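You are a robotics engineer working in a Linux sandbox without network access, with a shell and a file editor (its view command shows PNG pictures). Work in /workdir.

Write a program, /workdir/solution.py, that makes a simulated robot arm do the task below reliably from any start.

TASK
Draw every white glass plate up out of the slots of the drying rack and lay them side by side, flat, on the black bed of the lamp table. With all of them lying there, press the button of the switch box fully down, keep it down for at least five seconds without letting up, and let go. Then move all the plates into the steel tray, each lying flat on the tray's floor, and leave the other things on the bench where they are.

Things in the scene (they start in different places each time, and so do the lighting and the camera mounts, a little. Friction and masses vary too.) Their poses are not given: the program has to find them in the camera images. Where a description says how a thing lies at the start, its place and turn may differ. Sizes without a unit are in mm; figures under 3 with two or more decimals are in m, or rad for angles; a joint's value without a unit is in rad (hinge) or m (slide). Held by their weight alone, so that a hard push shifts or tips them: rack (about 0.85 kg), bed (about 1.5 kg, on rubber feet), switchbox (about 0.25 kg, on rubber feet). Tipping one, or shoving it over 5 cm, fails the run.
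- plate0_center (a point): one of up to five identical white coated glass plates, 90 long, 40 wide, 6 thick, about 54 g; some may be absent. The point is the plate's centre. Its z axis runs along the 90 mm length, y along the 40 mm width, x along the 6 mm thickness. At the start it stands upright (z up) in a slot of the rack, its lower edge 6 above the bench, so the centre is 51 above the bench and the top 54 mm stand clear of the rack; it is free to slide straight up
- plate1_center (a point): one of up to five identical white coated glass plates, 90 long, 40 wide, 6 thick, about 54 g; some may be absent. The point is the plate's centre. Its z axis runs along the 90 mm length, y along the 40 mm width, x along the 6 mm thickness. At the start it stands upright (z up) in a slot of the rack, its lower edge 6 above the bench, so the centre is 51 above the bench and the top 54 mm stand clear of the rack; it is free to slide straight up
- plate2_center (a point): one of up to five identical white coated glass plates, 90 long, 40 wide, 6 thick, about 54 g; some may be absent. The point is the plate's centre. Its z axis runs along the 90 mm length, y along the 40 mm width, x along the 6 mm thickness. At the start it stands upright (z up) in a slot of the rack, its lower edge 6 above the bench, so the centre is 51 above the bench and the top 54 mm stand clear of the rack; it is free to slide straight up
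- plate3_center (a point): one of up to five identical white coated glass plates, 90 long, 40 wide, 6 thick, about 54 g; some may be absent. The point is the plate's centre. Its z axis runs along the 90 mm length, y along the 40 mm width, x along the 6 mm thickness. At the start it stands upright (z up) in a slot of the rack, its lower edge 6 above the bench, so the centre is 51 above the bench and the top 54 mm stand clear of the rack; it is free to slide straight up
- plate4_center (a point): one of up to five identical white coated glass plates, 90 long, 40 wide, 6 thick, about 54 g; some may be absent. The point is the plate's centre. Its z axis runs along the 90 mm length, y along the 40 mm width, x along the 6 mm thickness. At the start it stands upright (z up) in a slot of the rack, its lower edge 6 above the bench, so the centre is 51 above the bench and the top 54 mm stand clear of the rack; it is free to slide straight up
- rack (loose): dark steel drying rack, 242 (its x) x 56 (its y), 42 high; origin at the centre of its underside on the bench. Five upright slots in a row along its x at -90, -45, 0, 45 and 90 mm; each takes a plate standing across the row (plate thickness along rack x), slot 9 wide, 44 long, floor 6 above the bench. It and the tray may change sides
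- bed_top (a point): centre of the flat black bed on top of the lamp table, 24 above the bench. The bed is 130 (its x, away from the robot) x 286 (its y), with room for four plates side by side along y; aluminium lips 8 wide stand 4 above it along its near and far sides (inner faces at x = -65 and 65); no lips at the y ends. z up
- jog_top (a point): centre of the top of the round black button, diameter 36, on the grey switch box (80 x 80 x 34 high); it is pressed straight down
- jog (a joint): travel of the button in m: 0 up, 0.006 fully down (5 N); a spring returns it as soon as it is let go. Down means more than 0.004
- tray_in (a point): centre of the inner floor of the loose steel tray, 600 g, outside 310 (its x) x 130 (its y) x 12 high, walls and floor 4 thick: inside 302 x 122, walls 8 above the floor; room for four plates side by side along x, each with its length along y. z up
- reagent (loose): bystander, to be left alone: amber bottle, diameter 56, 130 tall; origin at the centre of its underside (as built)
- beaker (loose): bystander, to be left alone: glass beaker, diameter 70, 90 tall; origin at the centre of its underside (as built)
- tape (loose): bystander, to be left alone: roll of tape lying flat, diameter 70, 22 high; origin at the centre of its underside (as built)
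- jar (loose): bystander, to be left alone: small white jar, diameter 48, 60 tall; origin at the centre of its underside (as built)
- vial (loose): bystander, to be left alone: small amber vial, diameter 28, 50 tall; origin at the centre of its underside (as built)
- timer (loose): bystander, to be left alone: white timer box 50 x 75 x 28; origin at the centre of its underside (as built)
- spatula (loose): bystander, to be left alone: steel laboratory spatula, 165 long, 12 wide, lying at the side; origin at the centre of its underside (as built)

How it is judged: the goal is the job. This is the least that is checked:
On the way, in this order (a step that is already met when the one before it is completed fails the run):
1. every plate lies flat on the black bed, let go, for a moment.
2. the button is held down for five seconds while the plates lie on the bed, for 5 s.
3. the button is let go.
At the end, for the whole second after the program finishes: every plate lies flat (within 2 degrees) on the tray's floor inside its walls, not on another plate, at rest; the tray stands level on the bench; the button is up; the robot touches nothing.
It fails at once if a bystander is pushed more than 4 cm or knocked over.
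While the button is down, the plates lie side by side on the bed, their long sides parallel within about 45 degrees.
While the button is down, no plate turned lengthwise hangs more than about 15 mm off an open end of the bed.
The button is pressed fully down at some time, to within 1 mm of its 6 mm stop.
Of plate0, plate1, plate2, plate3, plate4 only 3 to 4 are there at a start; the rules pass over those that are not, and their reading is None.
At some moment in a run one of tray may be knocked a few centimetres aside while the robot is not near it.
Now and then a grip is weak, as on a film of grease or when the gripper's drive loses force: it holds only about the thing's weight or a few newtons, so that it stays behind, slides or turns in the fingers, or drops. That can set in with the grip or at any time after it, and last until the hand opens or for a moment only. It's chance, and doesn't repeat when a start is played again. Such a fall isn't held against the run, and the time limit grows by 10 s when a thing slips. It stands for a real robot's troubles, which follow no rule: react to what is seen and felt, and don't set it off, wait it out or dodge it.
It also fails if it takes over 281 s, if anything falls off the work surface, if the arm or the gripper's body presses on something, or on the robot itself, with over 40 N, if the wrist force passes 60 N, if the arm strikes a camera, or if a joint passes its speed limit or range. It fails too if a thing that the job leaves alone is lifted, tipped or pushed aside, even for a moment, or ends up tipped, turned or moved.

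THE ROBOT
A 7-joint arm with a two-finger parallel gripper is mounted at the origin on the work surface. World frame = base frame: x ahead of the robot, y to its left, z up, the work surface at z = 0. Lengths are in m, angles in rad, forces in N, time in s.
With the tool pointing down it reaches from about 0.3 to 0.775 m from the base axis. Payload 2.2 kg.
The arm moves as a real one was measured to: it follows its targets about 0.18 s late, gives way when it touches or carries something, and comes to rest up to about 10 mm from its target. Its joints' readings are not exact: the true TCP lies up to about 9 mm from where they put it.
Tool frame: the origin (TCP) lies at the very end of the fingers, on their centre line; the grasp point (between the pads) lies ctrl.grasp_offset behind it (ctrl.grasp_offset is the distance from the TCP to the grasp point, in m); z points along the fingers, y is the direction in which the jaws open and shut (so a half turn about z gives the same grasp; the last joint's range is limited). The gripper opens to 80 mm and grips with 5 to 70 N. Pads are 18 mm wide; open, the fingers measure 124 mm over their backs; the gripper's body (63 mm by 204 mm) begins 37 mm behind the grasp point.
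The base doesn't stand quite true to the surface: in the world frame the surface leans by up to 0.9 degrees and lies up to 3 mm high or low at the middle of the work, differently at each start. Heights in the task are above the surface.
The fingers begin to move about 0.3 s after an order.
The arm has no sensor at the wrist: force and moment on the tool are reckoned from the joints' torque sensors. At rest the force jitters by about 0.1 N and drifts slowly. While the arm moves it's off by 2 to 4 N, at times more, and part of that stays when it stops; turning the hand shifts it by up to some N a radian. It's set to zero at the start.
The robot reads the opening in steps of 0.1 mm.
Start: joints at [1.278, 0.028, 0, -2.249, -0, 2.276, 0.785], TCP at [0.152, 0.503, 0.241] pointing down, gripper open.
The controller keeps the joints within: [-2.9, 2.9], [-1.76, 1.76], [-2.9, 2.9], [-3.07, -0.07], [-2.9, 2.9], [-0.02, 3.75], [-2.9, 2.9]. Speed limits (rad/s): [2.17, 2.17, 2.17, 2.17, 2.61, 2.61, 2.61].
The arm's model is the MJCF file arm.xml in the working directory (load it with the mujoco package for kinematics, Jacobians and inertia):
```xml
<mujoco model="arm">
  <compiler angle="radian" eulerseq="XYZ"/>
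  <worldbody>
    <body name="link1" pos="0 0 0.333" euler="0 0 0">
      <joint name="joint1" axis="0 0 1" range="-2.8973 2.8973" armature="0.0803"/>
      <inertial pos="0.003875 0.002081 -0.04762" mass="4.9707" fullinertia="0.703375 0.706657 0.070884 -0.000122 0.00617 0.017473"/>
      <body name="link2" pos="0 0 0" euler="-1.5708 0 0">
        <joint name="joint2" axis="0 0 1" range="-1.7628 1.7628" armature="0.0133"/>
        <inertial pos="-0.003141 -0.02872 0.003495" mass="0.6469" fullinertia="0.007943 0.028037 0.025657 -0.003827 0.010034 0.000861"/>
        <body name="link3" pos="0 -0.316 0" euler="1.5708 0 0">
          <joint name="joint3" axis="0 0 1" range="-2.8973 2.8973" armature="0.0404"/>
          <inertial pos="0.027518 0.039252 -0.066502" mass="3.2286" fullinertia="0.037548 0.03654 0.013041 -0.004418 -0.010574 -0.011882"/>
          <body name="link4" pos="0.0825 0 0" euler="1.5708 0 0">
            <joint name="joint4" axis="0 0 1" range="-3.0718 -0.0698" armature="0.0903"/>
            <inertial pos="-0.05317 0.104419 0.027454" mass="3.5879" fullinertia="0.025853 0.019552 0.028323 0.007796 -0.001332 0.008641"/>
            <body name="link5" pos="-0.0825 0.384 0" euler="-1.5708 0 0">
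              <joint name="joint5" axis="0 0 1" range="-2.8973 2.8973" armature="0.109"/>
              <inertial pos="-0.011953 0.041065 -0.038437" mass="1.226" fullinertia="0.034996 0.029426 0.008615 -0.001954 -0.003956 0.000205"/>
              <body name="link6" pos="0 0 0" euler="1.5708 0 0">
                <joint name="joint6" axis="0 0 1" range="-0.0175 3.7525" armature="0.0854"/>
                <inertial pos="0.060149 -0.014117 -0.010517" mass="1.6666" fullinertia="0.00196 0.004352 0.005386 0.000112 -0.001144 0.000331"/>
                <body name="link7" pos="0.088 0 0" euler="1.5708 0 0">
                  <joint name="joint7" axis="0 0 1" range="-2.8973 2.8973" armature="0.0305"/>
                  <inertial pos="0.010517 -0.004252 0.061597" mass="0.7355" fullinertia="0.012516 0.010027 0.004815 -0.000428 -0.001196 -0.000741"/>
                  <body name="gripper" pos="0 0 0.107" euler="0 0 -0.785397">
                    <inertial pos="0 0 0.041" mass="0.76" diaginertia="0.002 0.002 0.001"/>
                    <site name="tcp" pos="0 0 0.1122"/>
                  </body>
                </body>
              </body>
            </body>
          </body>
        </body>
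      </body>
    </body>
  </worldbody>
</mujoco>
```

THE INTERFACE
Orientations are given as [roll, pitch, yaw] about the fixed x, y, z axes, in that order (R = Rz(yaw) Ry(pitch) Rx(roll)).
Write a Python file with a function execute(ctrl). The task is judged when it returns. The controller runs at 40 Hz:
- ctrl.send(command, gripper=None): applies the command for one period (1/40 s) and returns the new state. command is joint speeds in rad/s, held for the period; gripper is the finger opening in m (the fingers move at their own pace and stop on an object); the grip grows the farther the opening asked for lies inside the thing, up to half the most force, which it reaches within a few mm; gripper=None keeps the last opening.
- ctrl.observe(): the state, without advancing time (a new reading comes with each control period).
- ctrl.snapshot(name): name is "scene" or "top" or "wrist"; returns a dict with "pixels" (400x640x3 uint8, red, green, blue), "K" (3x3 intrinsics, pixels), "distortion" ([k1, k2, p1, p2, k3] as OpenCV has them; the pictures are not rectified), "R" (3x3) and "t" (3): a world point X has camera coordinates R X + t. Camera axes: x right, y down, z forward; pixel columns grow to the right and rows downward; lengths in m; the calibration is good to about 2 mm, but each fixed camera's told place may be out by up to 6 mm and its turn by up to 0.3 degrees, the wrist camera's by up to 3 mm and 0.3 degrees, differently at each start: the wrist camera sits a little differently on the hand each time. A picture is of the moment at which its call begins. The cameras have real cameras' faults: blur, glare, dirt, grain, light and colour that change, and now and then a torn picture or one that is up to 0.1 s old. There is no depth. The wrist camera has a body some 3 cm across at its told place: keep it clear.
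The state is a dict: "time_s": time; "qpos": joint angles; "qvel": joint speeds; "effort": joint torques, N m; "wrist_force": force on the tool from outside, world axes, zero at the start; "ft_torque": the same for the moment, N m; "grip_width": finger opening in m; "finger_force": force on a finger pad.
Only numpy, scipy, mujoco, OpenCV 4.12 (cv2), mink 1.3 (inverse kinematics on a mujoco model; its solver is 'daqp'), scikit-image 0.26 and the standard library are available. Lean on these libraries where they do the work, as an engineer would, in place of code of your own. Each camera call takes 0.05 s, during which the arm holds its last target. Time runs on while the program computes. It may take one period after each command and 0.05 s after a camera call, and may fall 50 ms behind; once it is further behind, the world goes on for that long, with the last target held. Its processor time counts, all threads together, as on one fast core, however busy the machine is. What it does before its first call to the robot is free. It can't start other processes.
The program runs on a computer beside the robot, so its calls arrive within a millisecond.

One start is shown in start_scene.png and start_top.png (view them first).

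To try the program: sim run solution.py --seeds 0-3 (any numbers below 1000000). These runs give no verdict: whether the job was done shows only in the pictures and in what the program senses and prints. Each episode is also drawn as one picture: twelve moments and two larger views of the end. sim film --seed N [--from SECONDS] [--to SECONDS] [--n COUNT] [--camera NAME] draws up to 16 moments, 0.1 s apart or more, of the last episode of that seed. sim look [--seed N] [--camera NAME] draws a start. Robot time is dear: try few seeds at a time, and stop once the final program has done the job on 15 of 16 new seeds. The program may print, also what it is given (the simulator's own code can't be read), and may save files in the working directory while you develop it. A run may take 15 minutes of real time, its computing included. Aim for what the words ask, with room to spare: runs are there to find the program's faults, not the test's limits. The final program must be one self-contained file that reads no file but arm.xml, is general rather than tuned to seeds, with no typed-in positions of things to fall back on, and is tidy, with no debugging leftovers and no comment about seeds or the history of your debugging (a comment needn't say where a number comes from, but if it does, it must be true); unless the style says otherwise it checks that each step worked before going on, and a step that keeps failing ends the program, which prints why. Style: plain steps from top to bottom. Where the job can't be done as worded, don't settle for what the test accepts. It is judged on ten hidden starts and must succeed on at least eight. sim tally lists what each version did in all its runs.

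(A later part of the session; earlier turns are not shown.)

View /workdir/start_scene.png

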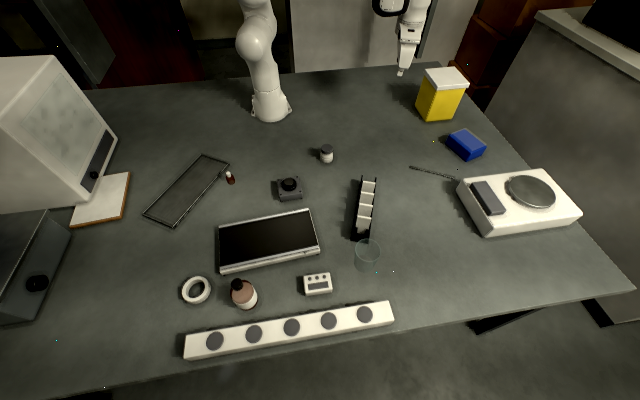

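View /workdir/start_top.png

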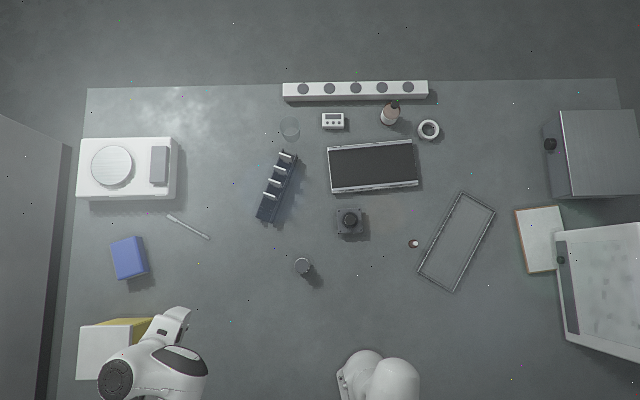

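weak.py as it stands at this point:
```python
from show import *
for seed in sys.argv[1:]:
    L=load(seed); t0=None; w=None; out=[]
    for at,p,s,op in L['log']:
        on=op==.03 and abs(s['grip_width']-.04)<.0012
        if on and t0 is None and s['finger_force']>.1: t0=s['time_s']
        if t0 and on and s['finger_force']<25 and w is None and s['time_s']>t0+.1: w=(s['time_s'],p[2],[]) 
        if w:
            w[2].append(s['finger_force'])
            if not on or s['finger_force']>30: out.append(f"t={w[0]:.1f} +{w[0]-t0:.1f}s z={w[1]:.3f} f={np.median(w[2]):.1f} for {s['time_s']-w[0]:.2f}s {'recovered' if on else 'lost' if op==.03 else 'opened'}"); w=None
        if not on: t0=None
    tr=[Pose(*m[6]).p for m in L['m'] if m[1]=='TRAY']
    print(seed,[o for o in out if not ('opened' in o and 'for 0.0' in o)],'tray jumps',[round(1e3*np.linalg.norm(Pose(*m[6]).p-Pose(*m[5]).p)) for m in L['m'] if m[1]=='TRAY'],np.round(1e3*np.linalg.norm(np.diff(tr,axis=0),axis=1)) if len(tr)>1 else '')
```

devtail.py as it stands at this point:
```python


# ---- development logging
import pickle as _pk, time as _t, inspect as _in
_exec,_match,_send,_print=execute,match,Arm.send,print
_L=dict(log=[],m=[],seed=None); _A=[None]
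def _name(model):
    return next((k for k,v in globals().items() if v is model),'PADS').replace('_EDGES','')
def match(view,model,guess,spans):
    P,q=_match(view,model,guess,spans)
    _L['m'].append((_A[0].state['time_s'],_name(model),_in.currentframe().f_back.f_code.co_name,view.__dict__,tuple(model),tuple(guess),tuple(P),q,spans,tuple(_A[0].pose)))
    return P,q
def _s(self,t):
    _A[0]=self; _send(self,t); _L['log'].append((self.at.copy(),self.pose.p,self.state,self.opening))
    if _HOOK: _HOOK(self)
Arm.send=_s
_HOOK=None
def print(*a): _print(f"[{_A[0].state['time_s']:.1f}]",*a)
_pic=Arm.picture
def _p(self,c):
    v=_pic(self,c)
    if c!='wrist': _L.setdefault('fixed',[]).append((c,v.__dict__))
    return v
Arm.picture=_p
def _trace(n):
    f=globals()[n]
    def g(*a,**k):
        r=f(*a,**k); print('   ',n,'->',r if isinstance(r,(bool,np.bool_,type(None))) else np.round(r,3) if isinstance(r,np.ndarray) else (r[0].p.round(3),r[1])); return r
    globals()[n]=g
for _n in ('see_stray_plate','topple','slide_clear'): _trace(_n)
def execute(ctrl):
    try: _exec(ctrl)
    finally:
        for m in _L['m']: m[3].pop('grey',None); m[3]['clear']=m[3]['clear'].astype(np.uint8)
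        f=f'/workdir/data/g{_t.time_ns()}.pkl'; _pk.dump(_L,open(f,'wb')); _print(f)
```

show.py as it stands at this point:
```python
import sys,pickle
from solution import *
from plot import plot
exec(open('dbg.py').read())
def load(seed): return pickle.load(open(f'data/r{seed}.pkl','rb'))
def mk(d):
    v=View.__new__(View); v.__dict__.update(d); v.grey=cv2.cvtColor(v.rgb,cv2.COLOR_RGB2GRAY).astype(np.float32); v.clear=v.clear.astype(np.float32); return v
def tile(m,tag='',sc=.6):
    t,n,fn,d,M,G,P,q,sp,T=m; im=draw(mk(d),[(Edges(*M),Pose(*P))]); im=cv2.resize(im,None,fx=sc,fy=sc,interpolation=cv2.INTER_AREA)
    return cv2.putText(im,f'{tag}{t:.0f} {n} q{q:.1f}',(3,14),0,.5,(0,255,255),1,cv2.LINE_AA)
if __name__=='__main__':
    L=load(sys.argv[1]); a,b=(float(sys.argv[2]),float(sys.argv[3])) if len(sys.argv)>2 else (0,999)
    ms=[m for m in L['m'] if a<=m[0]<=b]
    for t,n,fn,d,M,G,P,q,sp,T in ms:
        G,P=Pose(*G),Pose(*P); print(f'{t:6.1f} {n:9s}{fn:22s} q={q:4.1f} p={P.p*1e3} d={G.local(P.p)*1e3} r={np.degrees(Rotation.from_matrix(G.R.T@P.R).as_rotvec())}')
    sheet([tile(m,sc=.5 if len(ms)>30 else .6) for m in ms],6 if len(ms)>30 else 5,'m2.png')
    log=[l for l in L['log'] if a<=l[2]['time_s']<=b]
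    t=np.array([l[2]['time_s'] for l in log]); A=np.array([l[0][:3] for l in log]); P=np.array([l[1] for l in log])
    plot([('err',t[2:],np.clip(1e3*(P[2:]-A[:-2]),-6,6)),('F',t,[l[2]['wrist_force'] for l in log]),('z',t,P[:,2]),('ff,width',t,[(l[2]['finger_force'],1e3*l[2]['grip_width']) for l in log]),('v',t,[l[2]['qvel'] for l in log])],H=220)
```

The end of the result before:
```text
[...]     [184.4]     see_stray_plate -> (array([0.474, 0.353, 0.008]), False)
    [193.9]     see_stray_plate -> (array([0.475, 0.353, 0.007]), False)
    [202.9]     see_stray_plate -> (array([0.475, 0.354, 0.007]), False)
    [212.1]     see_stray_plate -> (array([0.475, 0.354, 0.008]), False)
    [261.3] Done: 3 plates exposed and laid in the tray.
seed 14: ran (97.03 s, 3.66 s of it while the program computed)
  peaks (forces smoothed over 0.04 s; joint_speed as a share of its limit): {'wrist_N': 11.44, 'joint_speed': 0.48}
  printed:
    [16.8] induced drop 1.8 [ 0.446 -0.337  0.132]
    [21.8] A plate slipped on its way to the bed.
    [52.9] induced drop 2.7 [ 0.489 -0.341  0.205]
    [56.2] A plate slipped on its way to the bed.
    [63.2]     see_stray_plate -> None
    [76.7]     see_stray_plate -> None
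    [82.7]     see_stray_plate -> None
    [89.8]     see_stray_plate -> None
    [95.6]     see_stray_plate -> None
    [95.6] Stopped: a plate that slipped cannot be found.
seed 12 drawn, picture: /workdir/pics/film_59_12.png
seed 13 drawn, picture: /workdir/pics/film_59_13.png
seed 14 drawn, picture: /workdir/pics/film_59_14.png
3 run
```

```bash
cd /workdir; rm -f data/g*.pkl; python3 - <<'E'
s=open('devtail.py').read()
s=s.replace("for m in _L['m']: m[3].pop('grey',None); m[3]['clear']=m[3]['clear'].astype(np.uint8)","""for d in [m[3] for m in _L['m']]+[v for _,v in _L.get('fixed',[])]:
            if d.pop('grey',None) is not None: d['clear']=cv2.imencode('.png',d['clear'].astype(np.uint8))[1]; d['rgb']=cv2.imencode('.jpg',d['rgb'],[cv2.IMWRITE_JPEG_QUALITY,97])[1]""")
open('devtail.py','w').write(s)
s=open('show.py').read()
s=s.replace("v.__dict__.update(d); ","v.__dict__.update(d)\n    if v.rgb.ndim<3: v.rgb=cv2.imdecode(v.rgb,1); v.clear=cv2.imdecode(v.clear,0)\n    ")
open('show.py','w').write(s)
E
python3 show.py 14 52 100; python3 -c "
import cv2,numpy as np
a=[cv2.imread(f'pics/film_59_{s}.png')[-450:] for s in (12,13,14)]
cv2.imwrite('c.png',np.vstack(a))"; sim film --seed 13 --from 172 --to 222 --n 12 --camera wrist
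```

View /workdir/m2.png

View /workdir/c.png

```text
  58.6 LYING    see_stray_plate        q=-0.0 p=[ 524.28 -381.16   -0.22] d=[  1.89  -6.52 -25.  ] r=[ 0.    0.   -0.78]
  60.2 LYING    see_stray_plate        q= 0.0 p=[ 518.89 -370.02   24.67] d=[-12.29  -1.42  24.89] r=[ -0.   -33.94  -3.88]
  60.2 LYING    see_stray_plate        q=-0.0 p=[ 519.71 -369.56   27.72] d=[1.5  0.98 2.64] r=[14.32  2.21 -3.21]
  62.2 ON_EDGE  see_stray_plate        q=-1.2 p=[ 645.7  -124.01   -7.22] d=[-19.55  -0.86 -22.  ] r=[ -0.   -10.    -5.55]
  63.2 ON_EDGE  see_stray_plate        q=-1.2 p=[ 641.78 -124.29  -16.04] d=[-5.4  -0.05 -8.  ] r=[-0.   -0.52 -0.5 ]
  71.8 LYING    see_stray_plate        q= 0.2 p=[ 332.79 -584.51   -0.22] d=[ -0.62   6.32 -25.  ] r=[0.   0.   8.59]
  73.9 LYING    see_stray_plate        q= 0.0 p=[ 327.46 -572.45  -25.22] d=[ -7.51 -10.83 -25.  ] r=[-0.   -2.35  8.59]
  73.9 LYING    see_stray_plate        q= 0.2 p=[ 327.14 -574.16  -13.14] d=[ 2.19  0.33 12.  ] r=[ 2.13 -9.03  3.05]
  76.0 ON_EDGE  see_stray_plate        q= 0.6 p=[ 533.17 -324.3    18.85] d=[11.43  3.75  4.07] r=[ 0.    9.58 -0.97]
  76.7 ON_EDGE  see_stray_plate        q= 0.1 p=[ 532.64 -321.33   27.43] d=[-4.28 -0.85  7.98] r=[ 0.   -1.42  0.49]
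  78.8 LYING    see_stray_plate        q= 0.3 p=[ 462.39 -283.24   -0.22] d=[ -1.75   3.9  -25.  ] r=[0. 0. 1.]
  80.4 LYING    see_stray_plate        q= 0.0 p=[ 479.67 -285.86  -24.18] d=[ 15.79   7.49 -23.96] r=[-0.   33.53  8.59]
  80.4 LYING    see_stray_plate        q= 0.2 p=[ 476.02 -288.78  -19.17] d=[-4.53 -4.    3.22] r=[11.01 12.99 -0.3 ]
  81.9 ON_EDGE  see_stray_plate        q=-0.2 p=[ 415.22 -168.23   13.61] d=[20.62 -6.85 -1.16] r=[-0.    5.06  8.27]
  82.7 ON_EDGE  see_stray_plate        q=-0.2 p=[ 410.83 -166.42    6.06] d=[-4.04  0.42 -7.95] r=[-0.    3.57  1.32]
  85.4 LYING    see_stray_plate        q= 0.8 p=[648.06 258.43  13.52] d=[ 12.     6.95 -11.26] r=[0.   0.   8.59]
  87.2 LYING    see_stray_plate        q= 0.5 p=[651.31 248.94  10.22] d=[ 7.13 -7.05 -3.3 ] r=[-0.    4.84  4.66]
  87.2 LYING    see_stray_plate        q= 0.6 p=[649.88 245.37  17.84] d=[-0.65 -3.82  7.6 ] r=[11.91 -9.51  1.95]
  88.9 ON_EDGE  see_stray_plate        q=-0.5 p=[506.1  147.55  35.46] d=[  1.43 -16.59  20.68] r=[ 0.   -5.89 10.08]
  89.8 ON_EDGE  see_stray_plate        q=-0.4 p=[505.08 144.54  40.45] d=[ 0.03 -3.18  4.99] r=[ 0.   -0.11  1.13]
  91.8 LYING    see_stray_plate        q=-0.5 p=[481.45 403.37   0.09] d=[ -1.55  -1.63 -24.69] r=[ 0.    0.   -8.59]
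  93.6 LYING    see_stray_plate        q=-0.1 p=[483.53 408.81  -1.01] d=[ 1.24  5.69 -1.11] r=[ 0.   32.29 -8.59]
  93.6 LYING    see_stray_plate        q= 0.2 p=[486.41 407.63  -1.55] d=[ 2.92 -0.28  1.19] r=[ -2.28 -14.32  -2.47]
  94.7 ON_EDGE  see_stray_plate        q=-0.3 p=[491.81 406.98  -3.74] d=[  5.81  -4.02 -18.52] r=[ 0.    5.73 -8.87]
  95.6 ON_EDGE  see_stray_plate        q=-0.5 p=[492.06 408.03  -5.53] d=[ 0.26  1.09 -1.76] r=[-0.    3.67 -3.66]
picture: /workdir/pics/part_1_13.png
```

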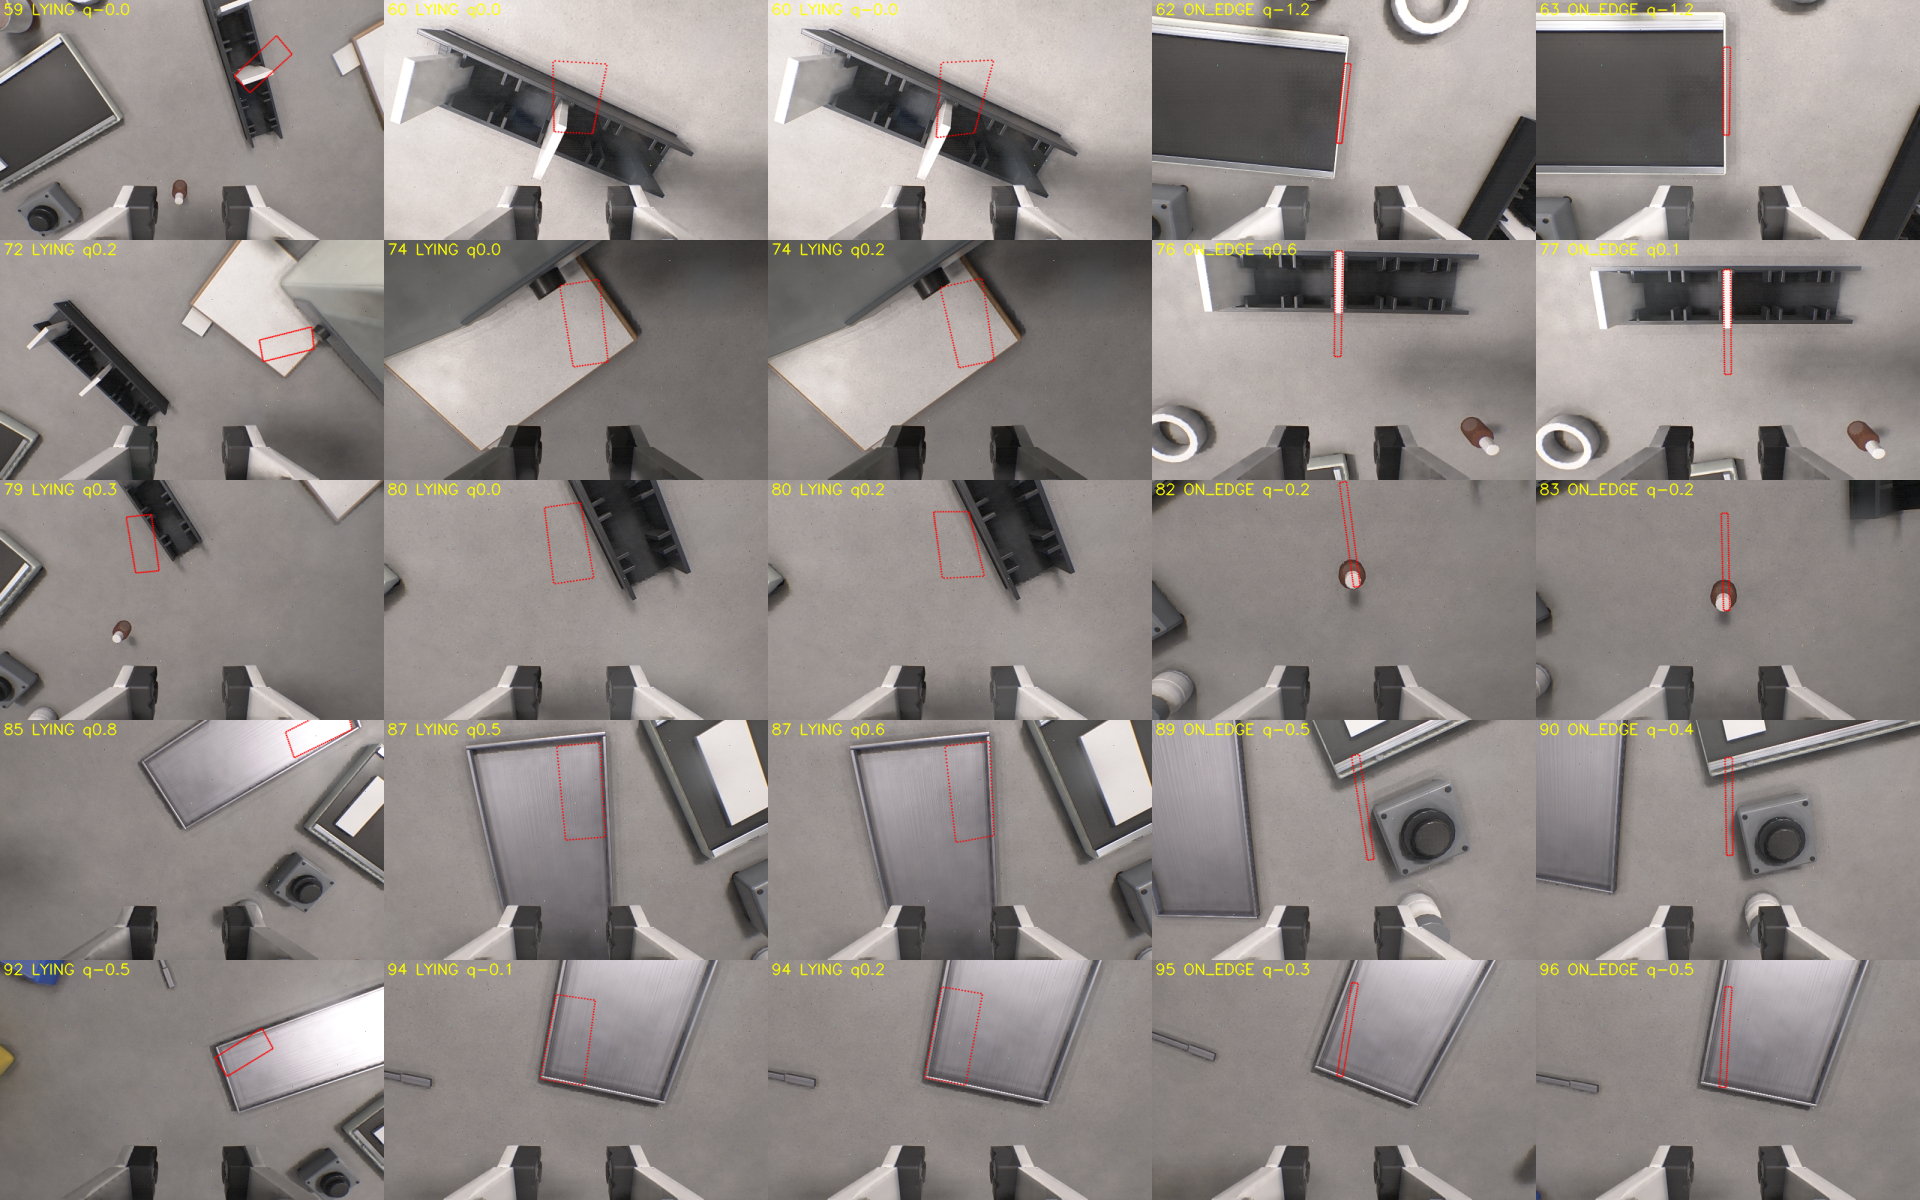

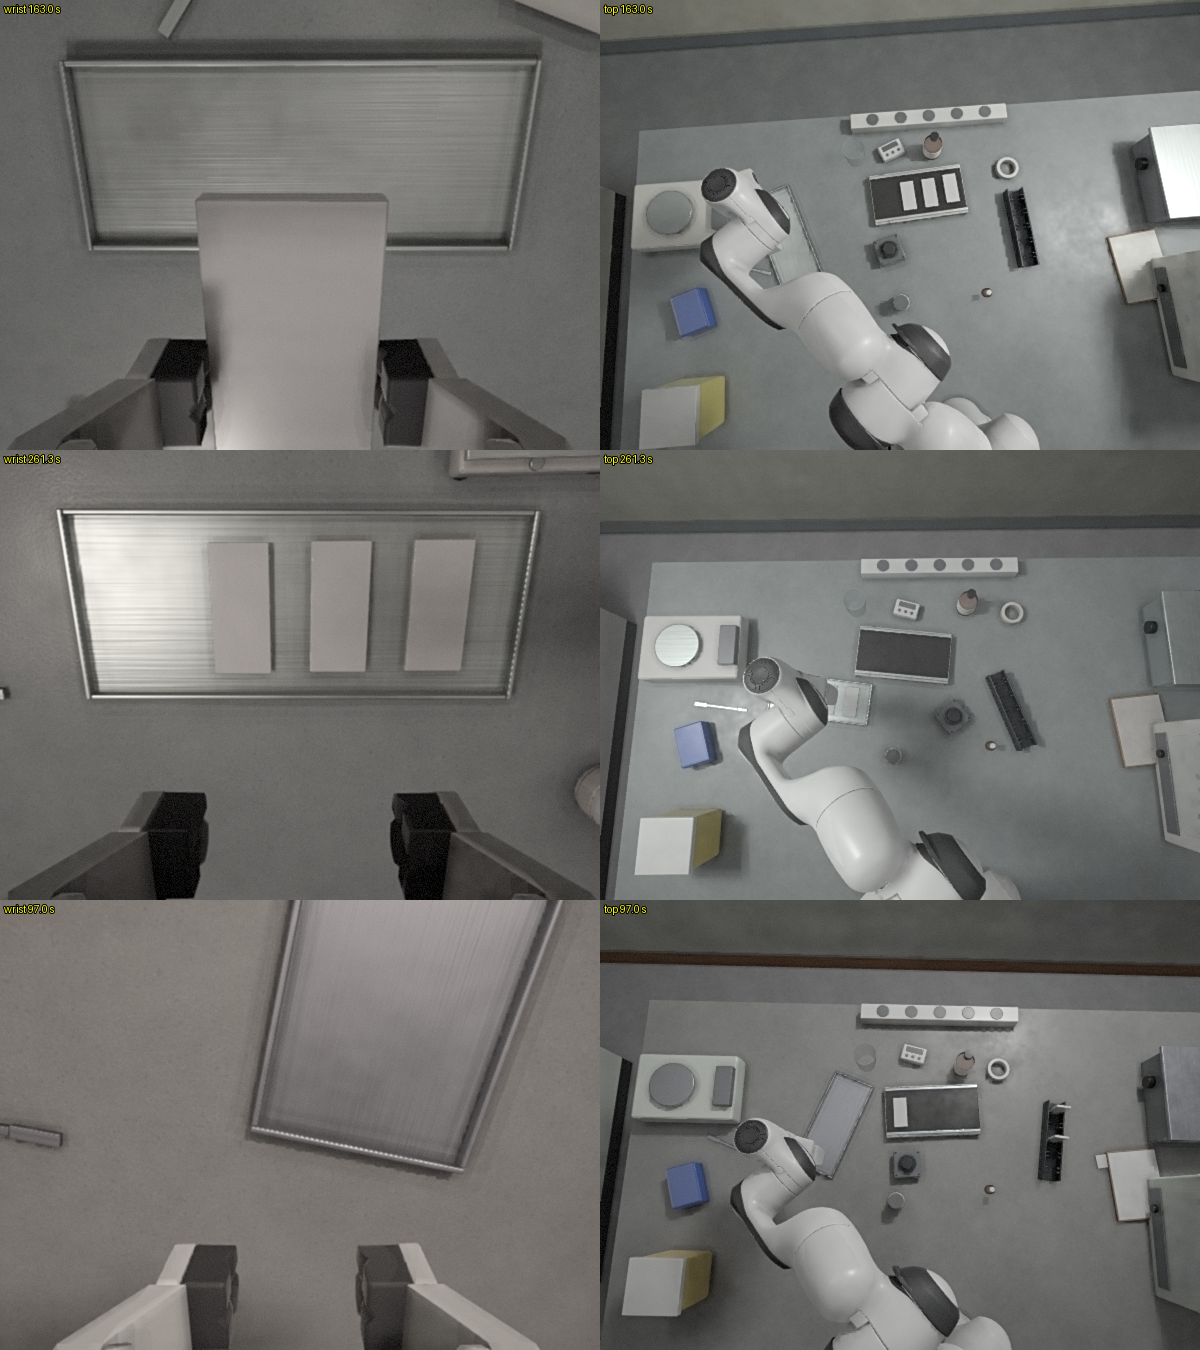

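View /workdir/pics/part_1_13.png

```bash
cd /workdir; sim film --seed 13 --from 150 --to 158 --n 12 --camera wrist; python3 weak.py 12 14; python3 show.py 12 108 162
```

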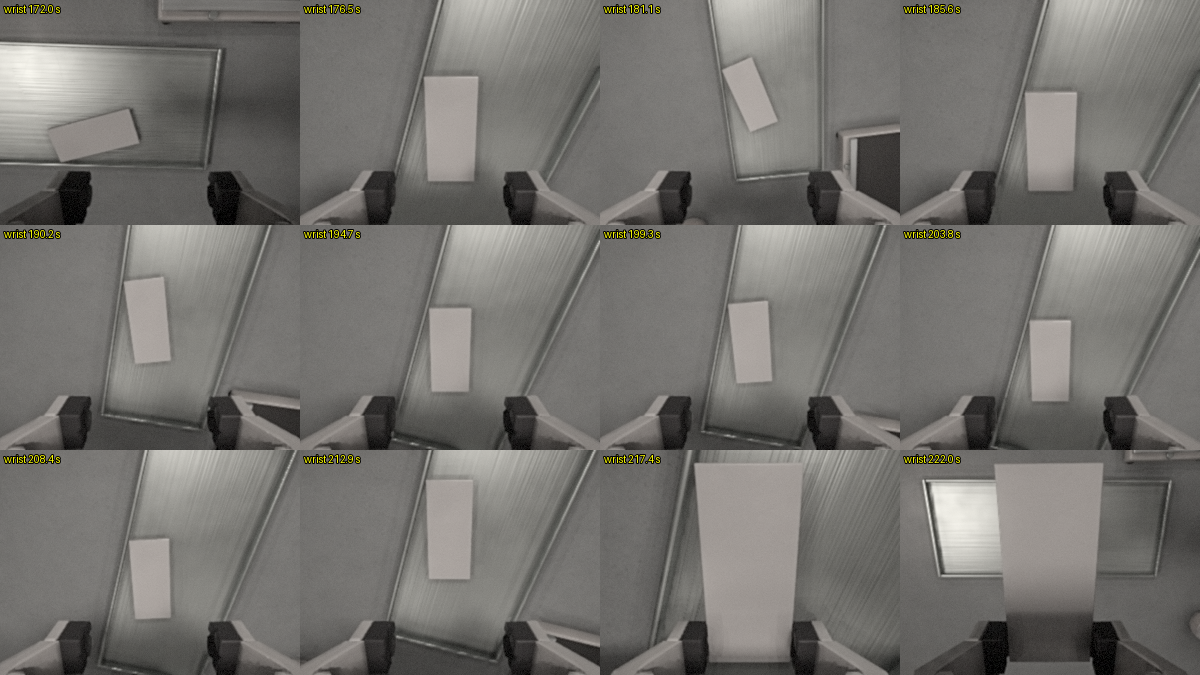

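```text
picture: /workdir/pics/part_2_13.png
12 ['t=16.4 +1.7s z=0.132 f=4.8 for 0.15s lost', 't=44.8 +2.1s z=0.140 f=0.0 for 0.10s lost', 't=77.5 +4.5s z=0.192 f=0.0 for 0.10s lost', 't=145.7 +1.9s z=0.128 f=0.0 for 0.10s lost'] tray jumps [5, 6, 7] [1. 1.]
14 ['t=17.1 +2.1s z=0.135 f=0.0 for 0.10s lost', 't=53.2 +3.0s z=0.204 f=0.0 for 0.10s lost'] tray jumps [] 
 108.8 LYING    see_stray_plate        q= 7.8 p=[556.82 -11.29   1.21] d=[-10.36   1.08 -24.64] r=[ 0.    0.   -0.71]
 110.3 LYING    see_stray_plate        q= 7.6 p=[558.45 -10.9    3.82] d=[1.65 0.27 2.61] r=[-0.   -0.39 -0.  ]
 110.3 LYING    see_stray_plate        q= 7.7 p=[558.48 -10.93   4.27] d=[ 0.03 -0.03  0.45] r=[-0.27 -0.64  0.02]
 112.1 LYING    pick_up                q= 5.8 p=[557.44 -11.32   3.56] d=[-1.07 -0.31 -0.69] r=[0.   0.   0.01]
 123.6 LYING    check_on_bed           q=11.0 p=[690.11 -47.69  31.08] d=[ 1.35 -0.06 -1.29] r=[ 0.  0. -0.]
 124.9 LYING    check_on_bed           q= 8.0 p=[662.4  153.67  29.36] d=[-1.27 -0.52  0.56] r=[0.   0.   0.34]
 124.9 LYING    check_on_bed           q=10.8 p=[675.3   86.83  30.56] d=[-0.55 -0.29  0.13] r=[0.   0.   0.12]
 124.9 LYING    check_on_bed           q=10.4 p=[680.83  19.65  30.16] d=[ 0.34 -0.02 -0.08] r=[ 0.    0.   -0.14]
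 124.9 LYING    check_on_bed           q= 9.7 p=[691.24 -47.8   30.34] d=[ 1.12 -0.19 -0.75] r=[ 0.    0.   -0.27]
 126.5 BUTTON   press_button           q= 1.3 p=[510.85 162.55  68.99] d=[2.77 3.05 5.13] r=[0. 0. 0.]
 127.4 BUTTON   press_button           q= 0.9 p=[510.02 162.24  64.01] d=[-0.89 -0.05 -4.98] r=[0. 0. 0.]
 141.8 LYING    pick_up                q=10.9 p=[663.41 153.91  28.83] d=[ 1.03  0.15 -0.53] r=[ 0.    0.   -0.31]
 147.6 TRAY     measure_tray           q= 4.5 p=[576.43 477.83   6.58] d=[ 0.26 -4.05 -3.27] r=[0.   0.   1.65]
 148.7 TRAY     measure_tray           q= 4.4 p=[576.42 476.77   5.65] d=[-4.6  -4.27 -0.93] r=[ 0.    0.   -0.19]
 151.0 LYING    see_stray_plate        q=10.0 p=[663.03 171.95  29.22] d=[-2.38  2.62  3.36] r=[0.   0.   1.34]
 152.6 LYING    see_stray_plate        q=10.8 p=[662.56 171.47  28.82] d=[-0.56 -0.38 -0.39] r=[-0.   -0.25  0.05]
 152.6 LYING    see_stray_plate        q=10.8 p=[662.58 171.49  28.96] d=[0.03 0.02 0.14] r=[ 0.03 -0.28  0.04]
 154.4 LYING    pick_up                q= 9.9 p=[662.53 171.02  29.13] d=[-0.14 -0.45  0.17] r=[-0.    0.    0.08]
 161.3 TRAY     measure_tray           q= 4.3 p=[576.64 477.37   6.06] d=[-1.16 -6.82  0.41] r=[0.   0.   2.11]
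```

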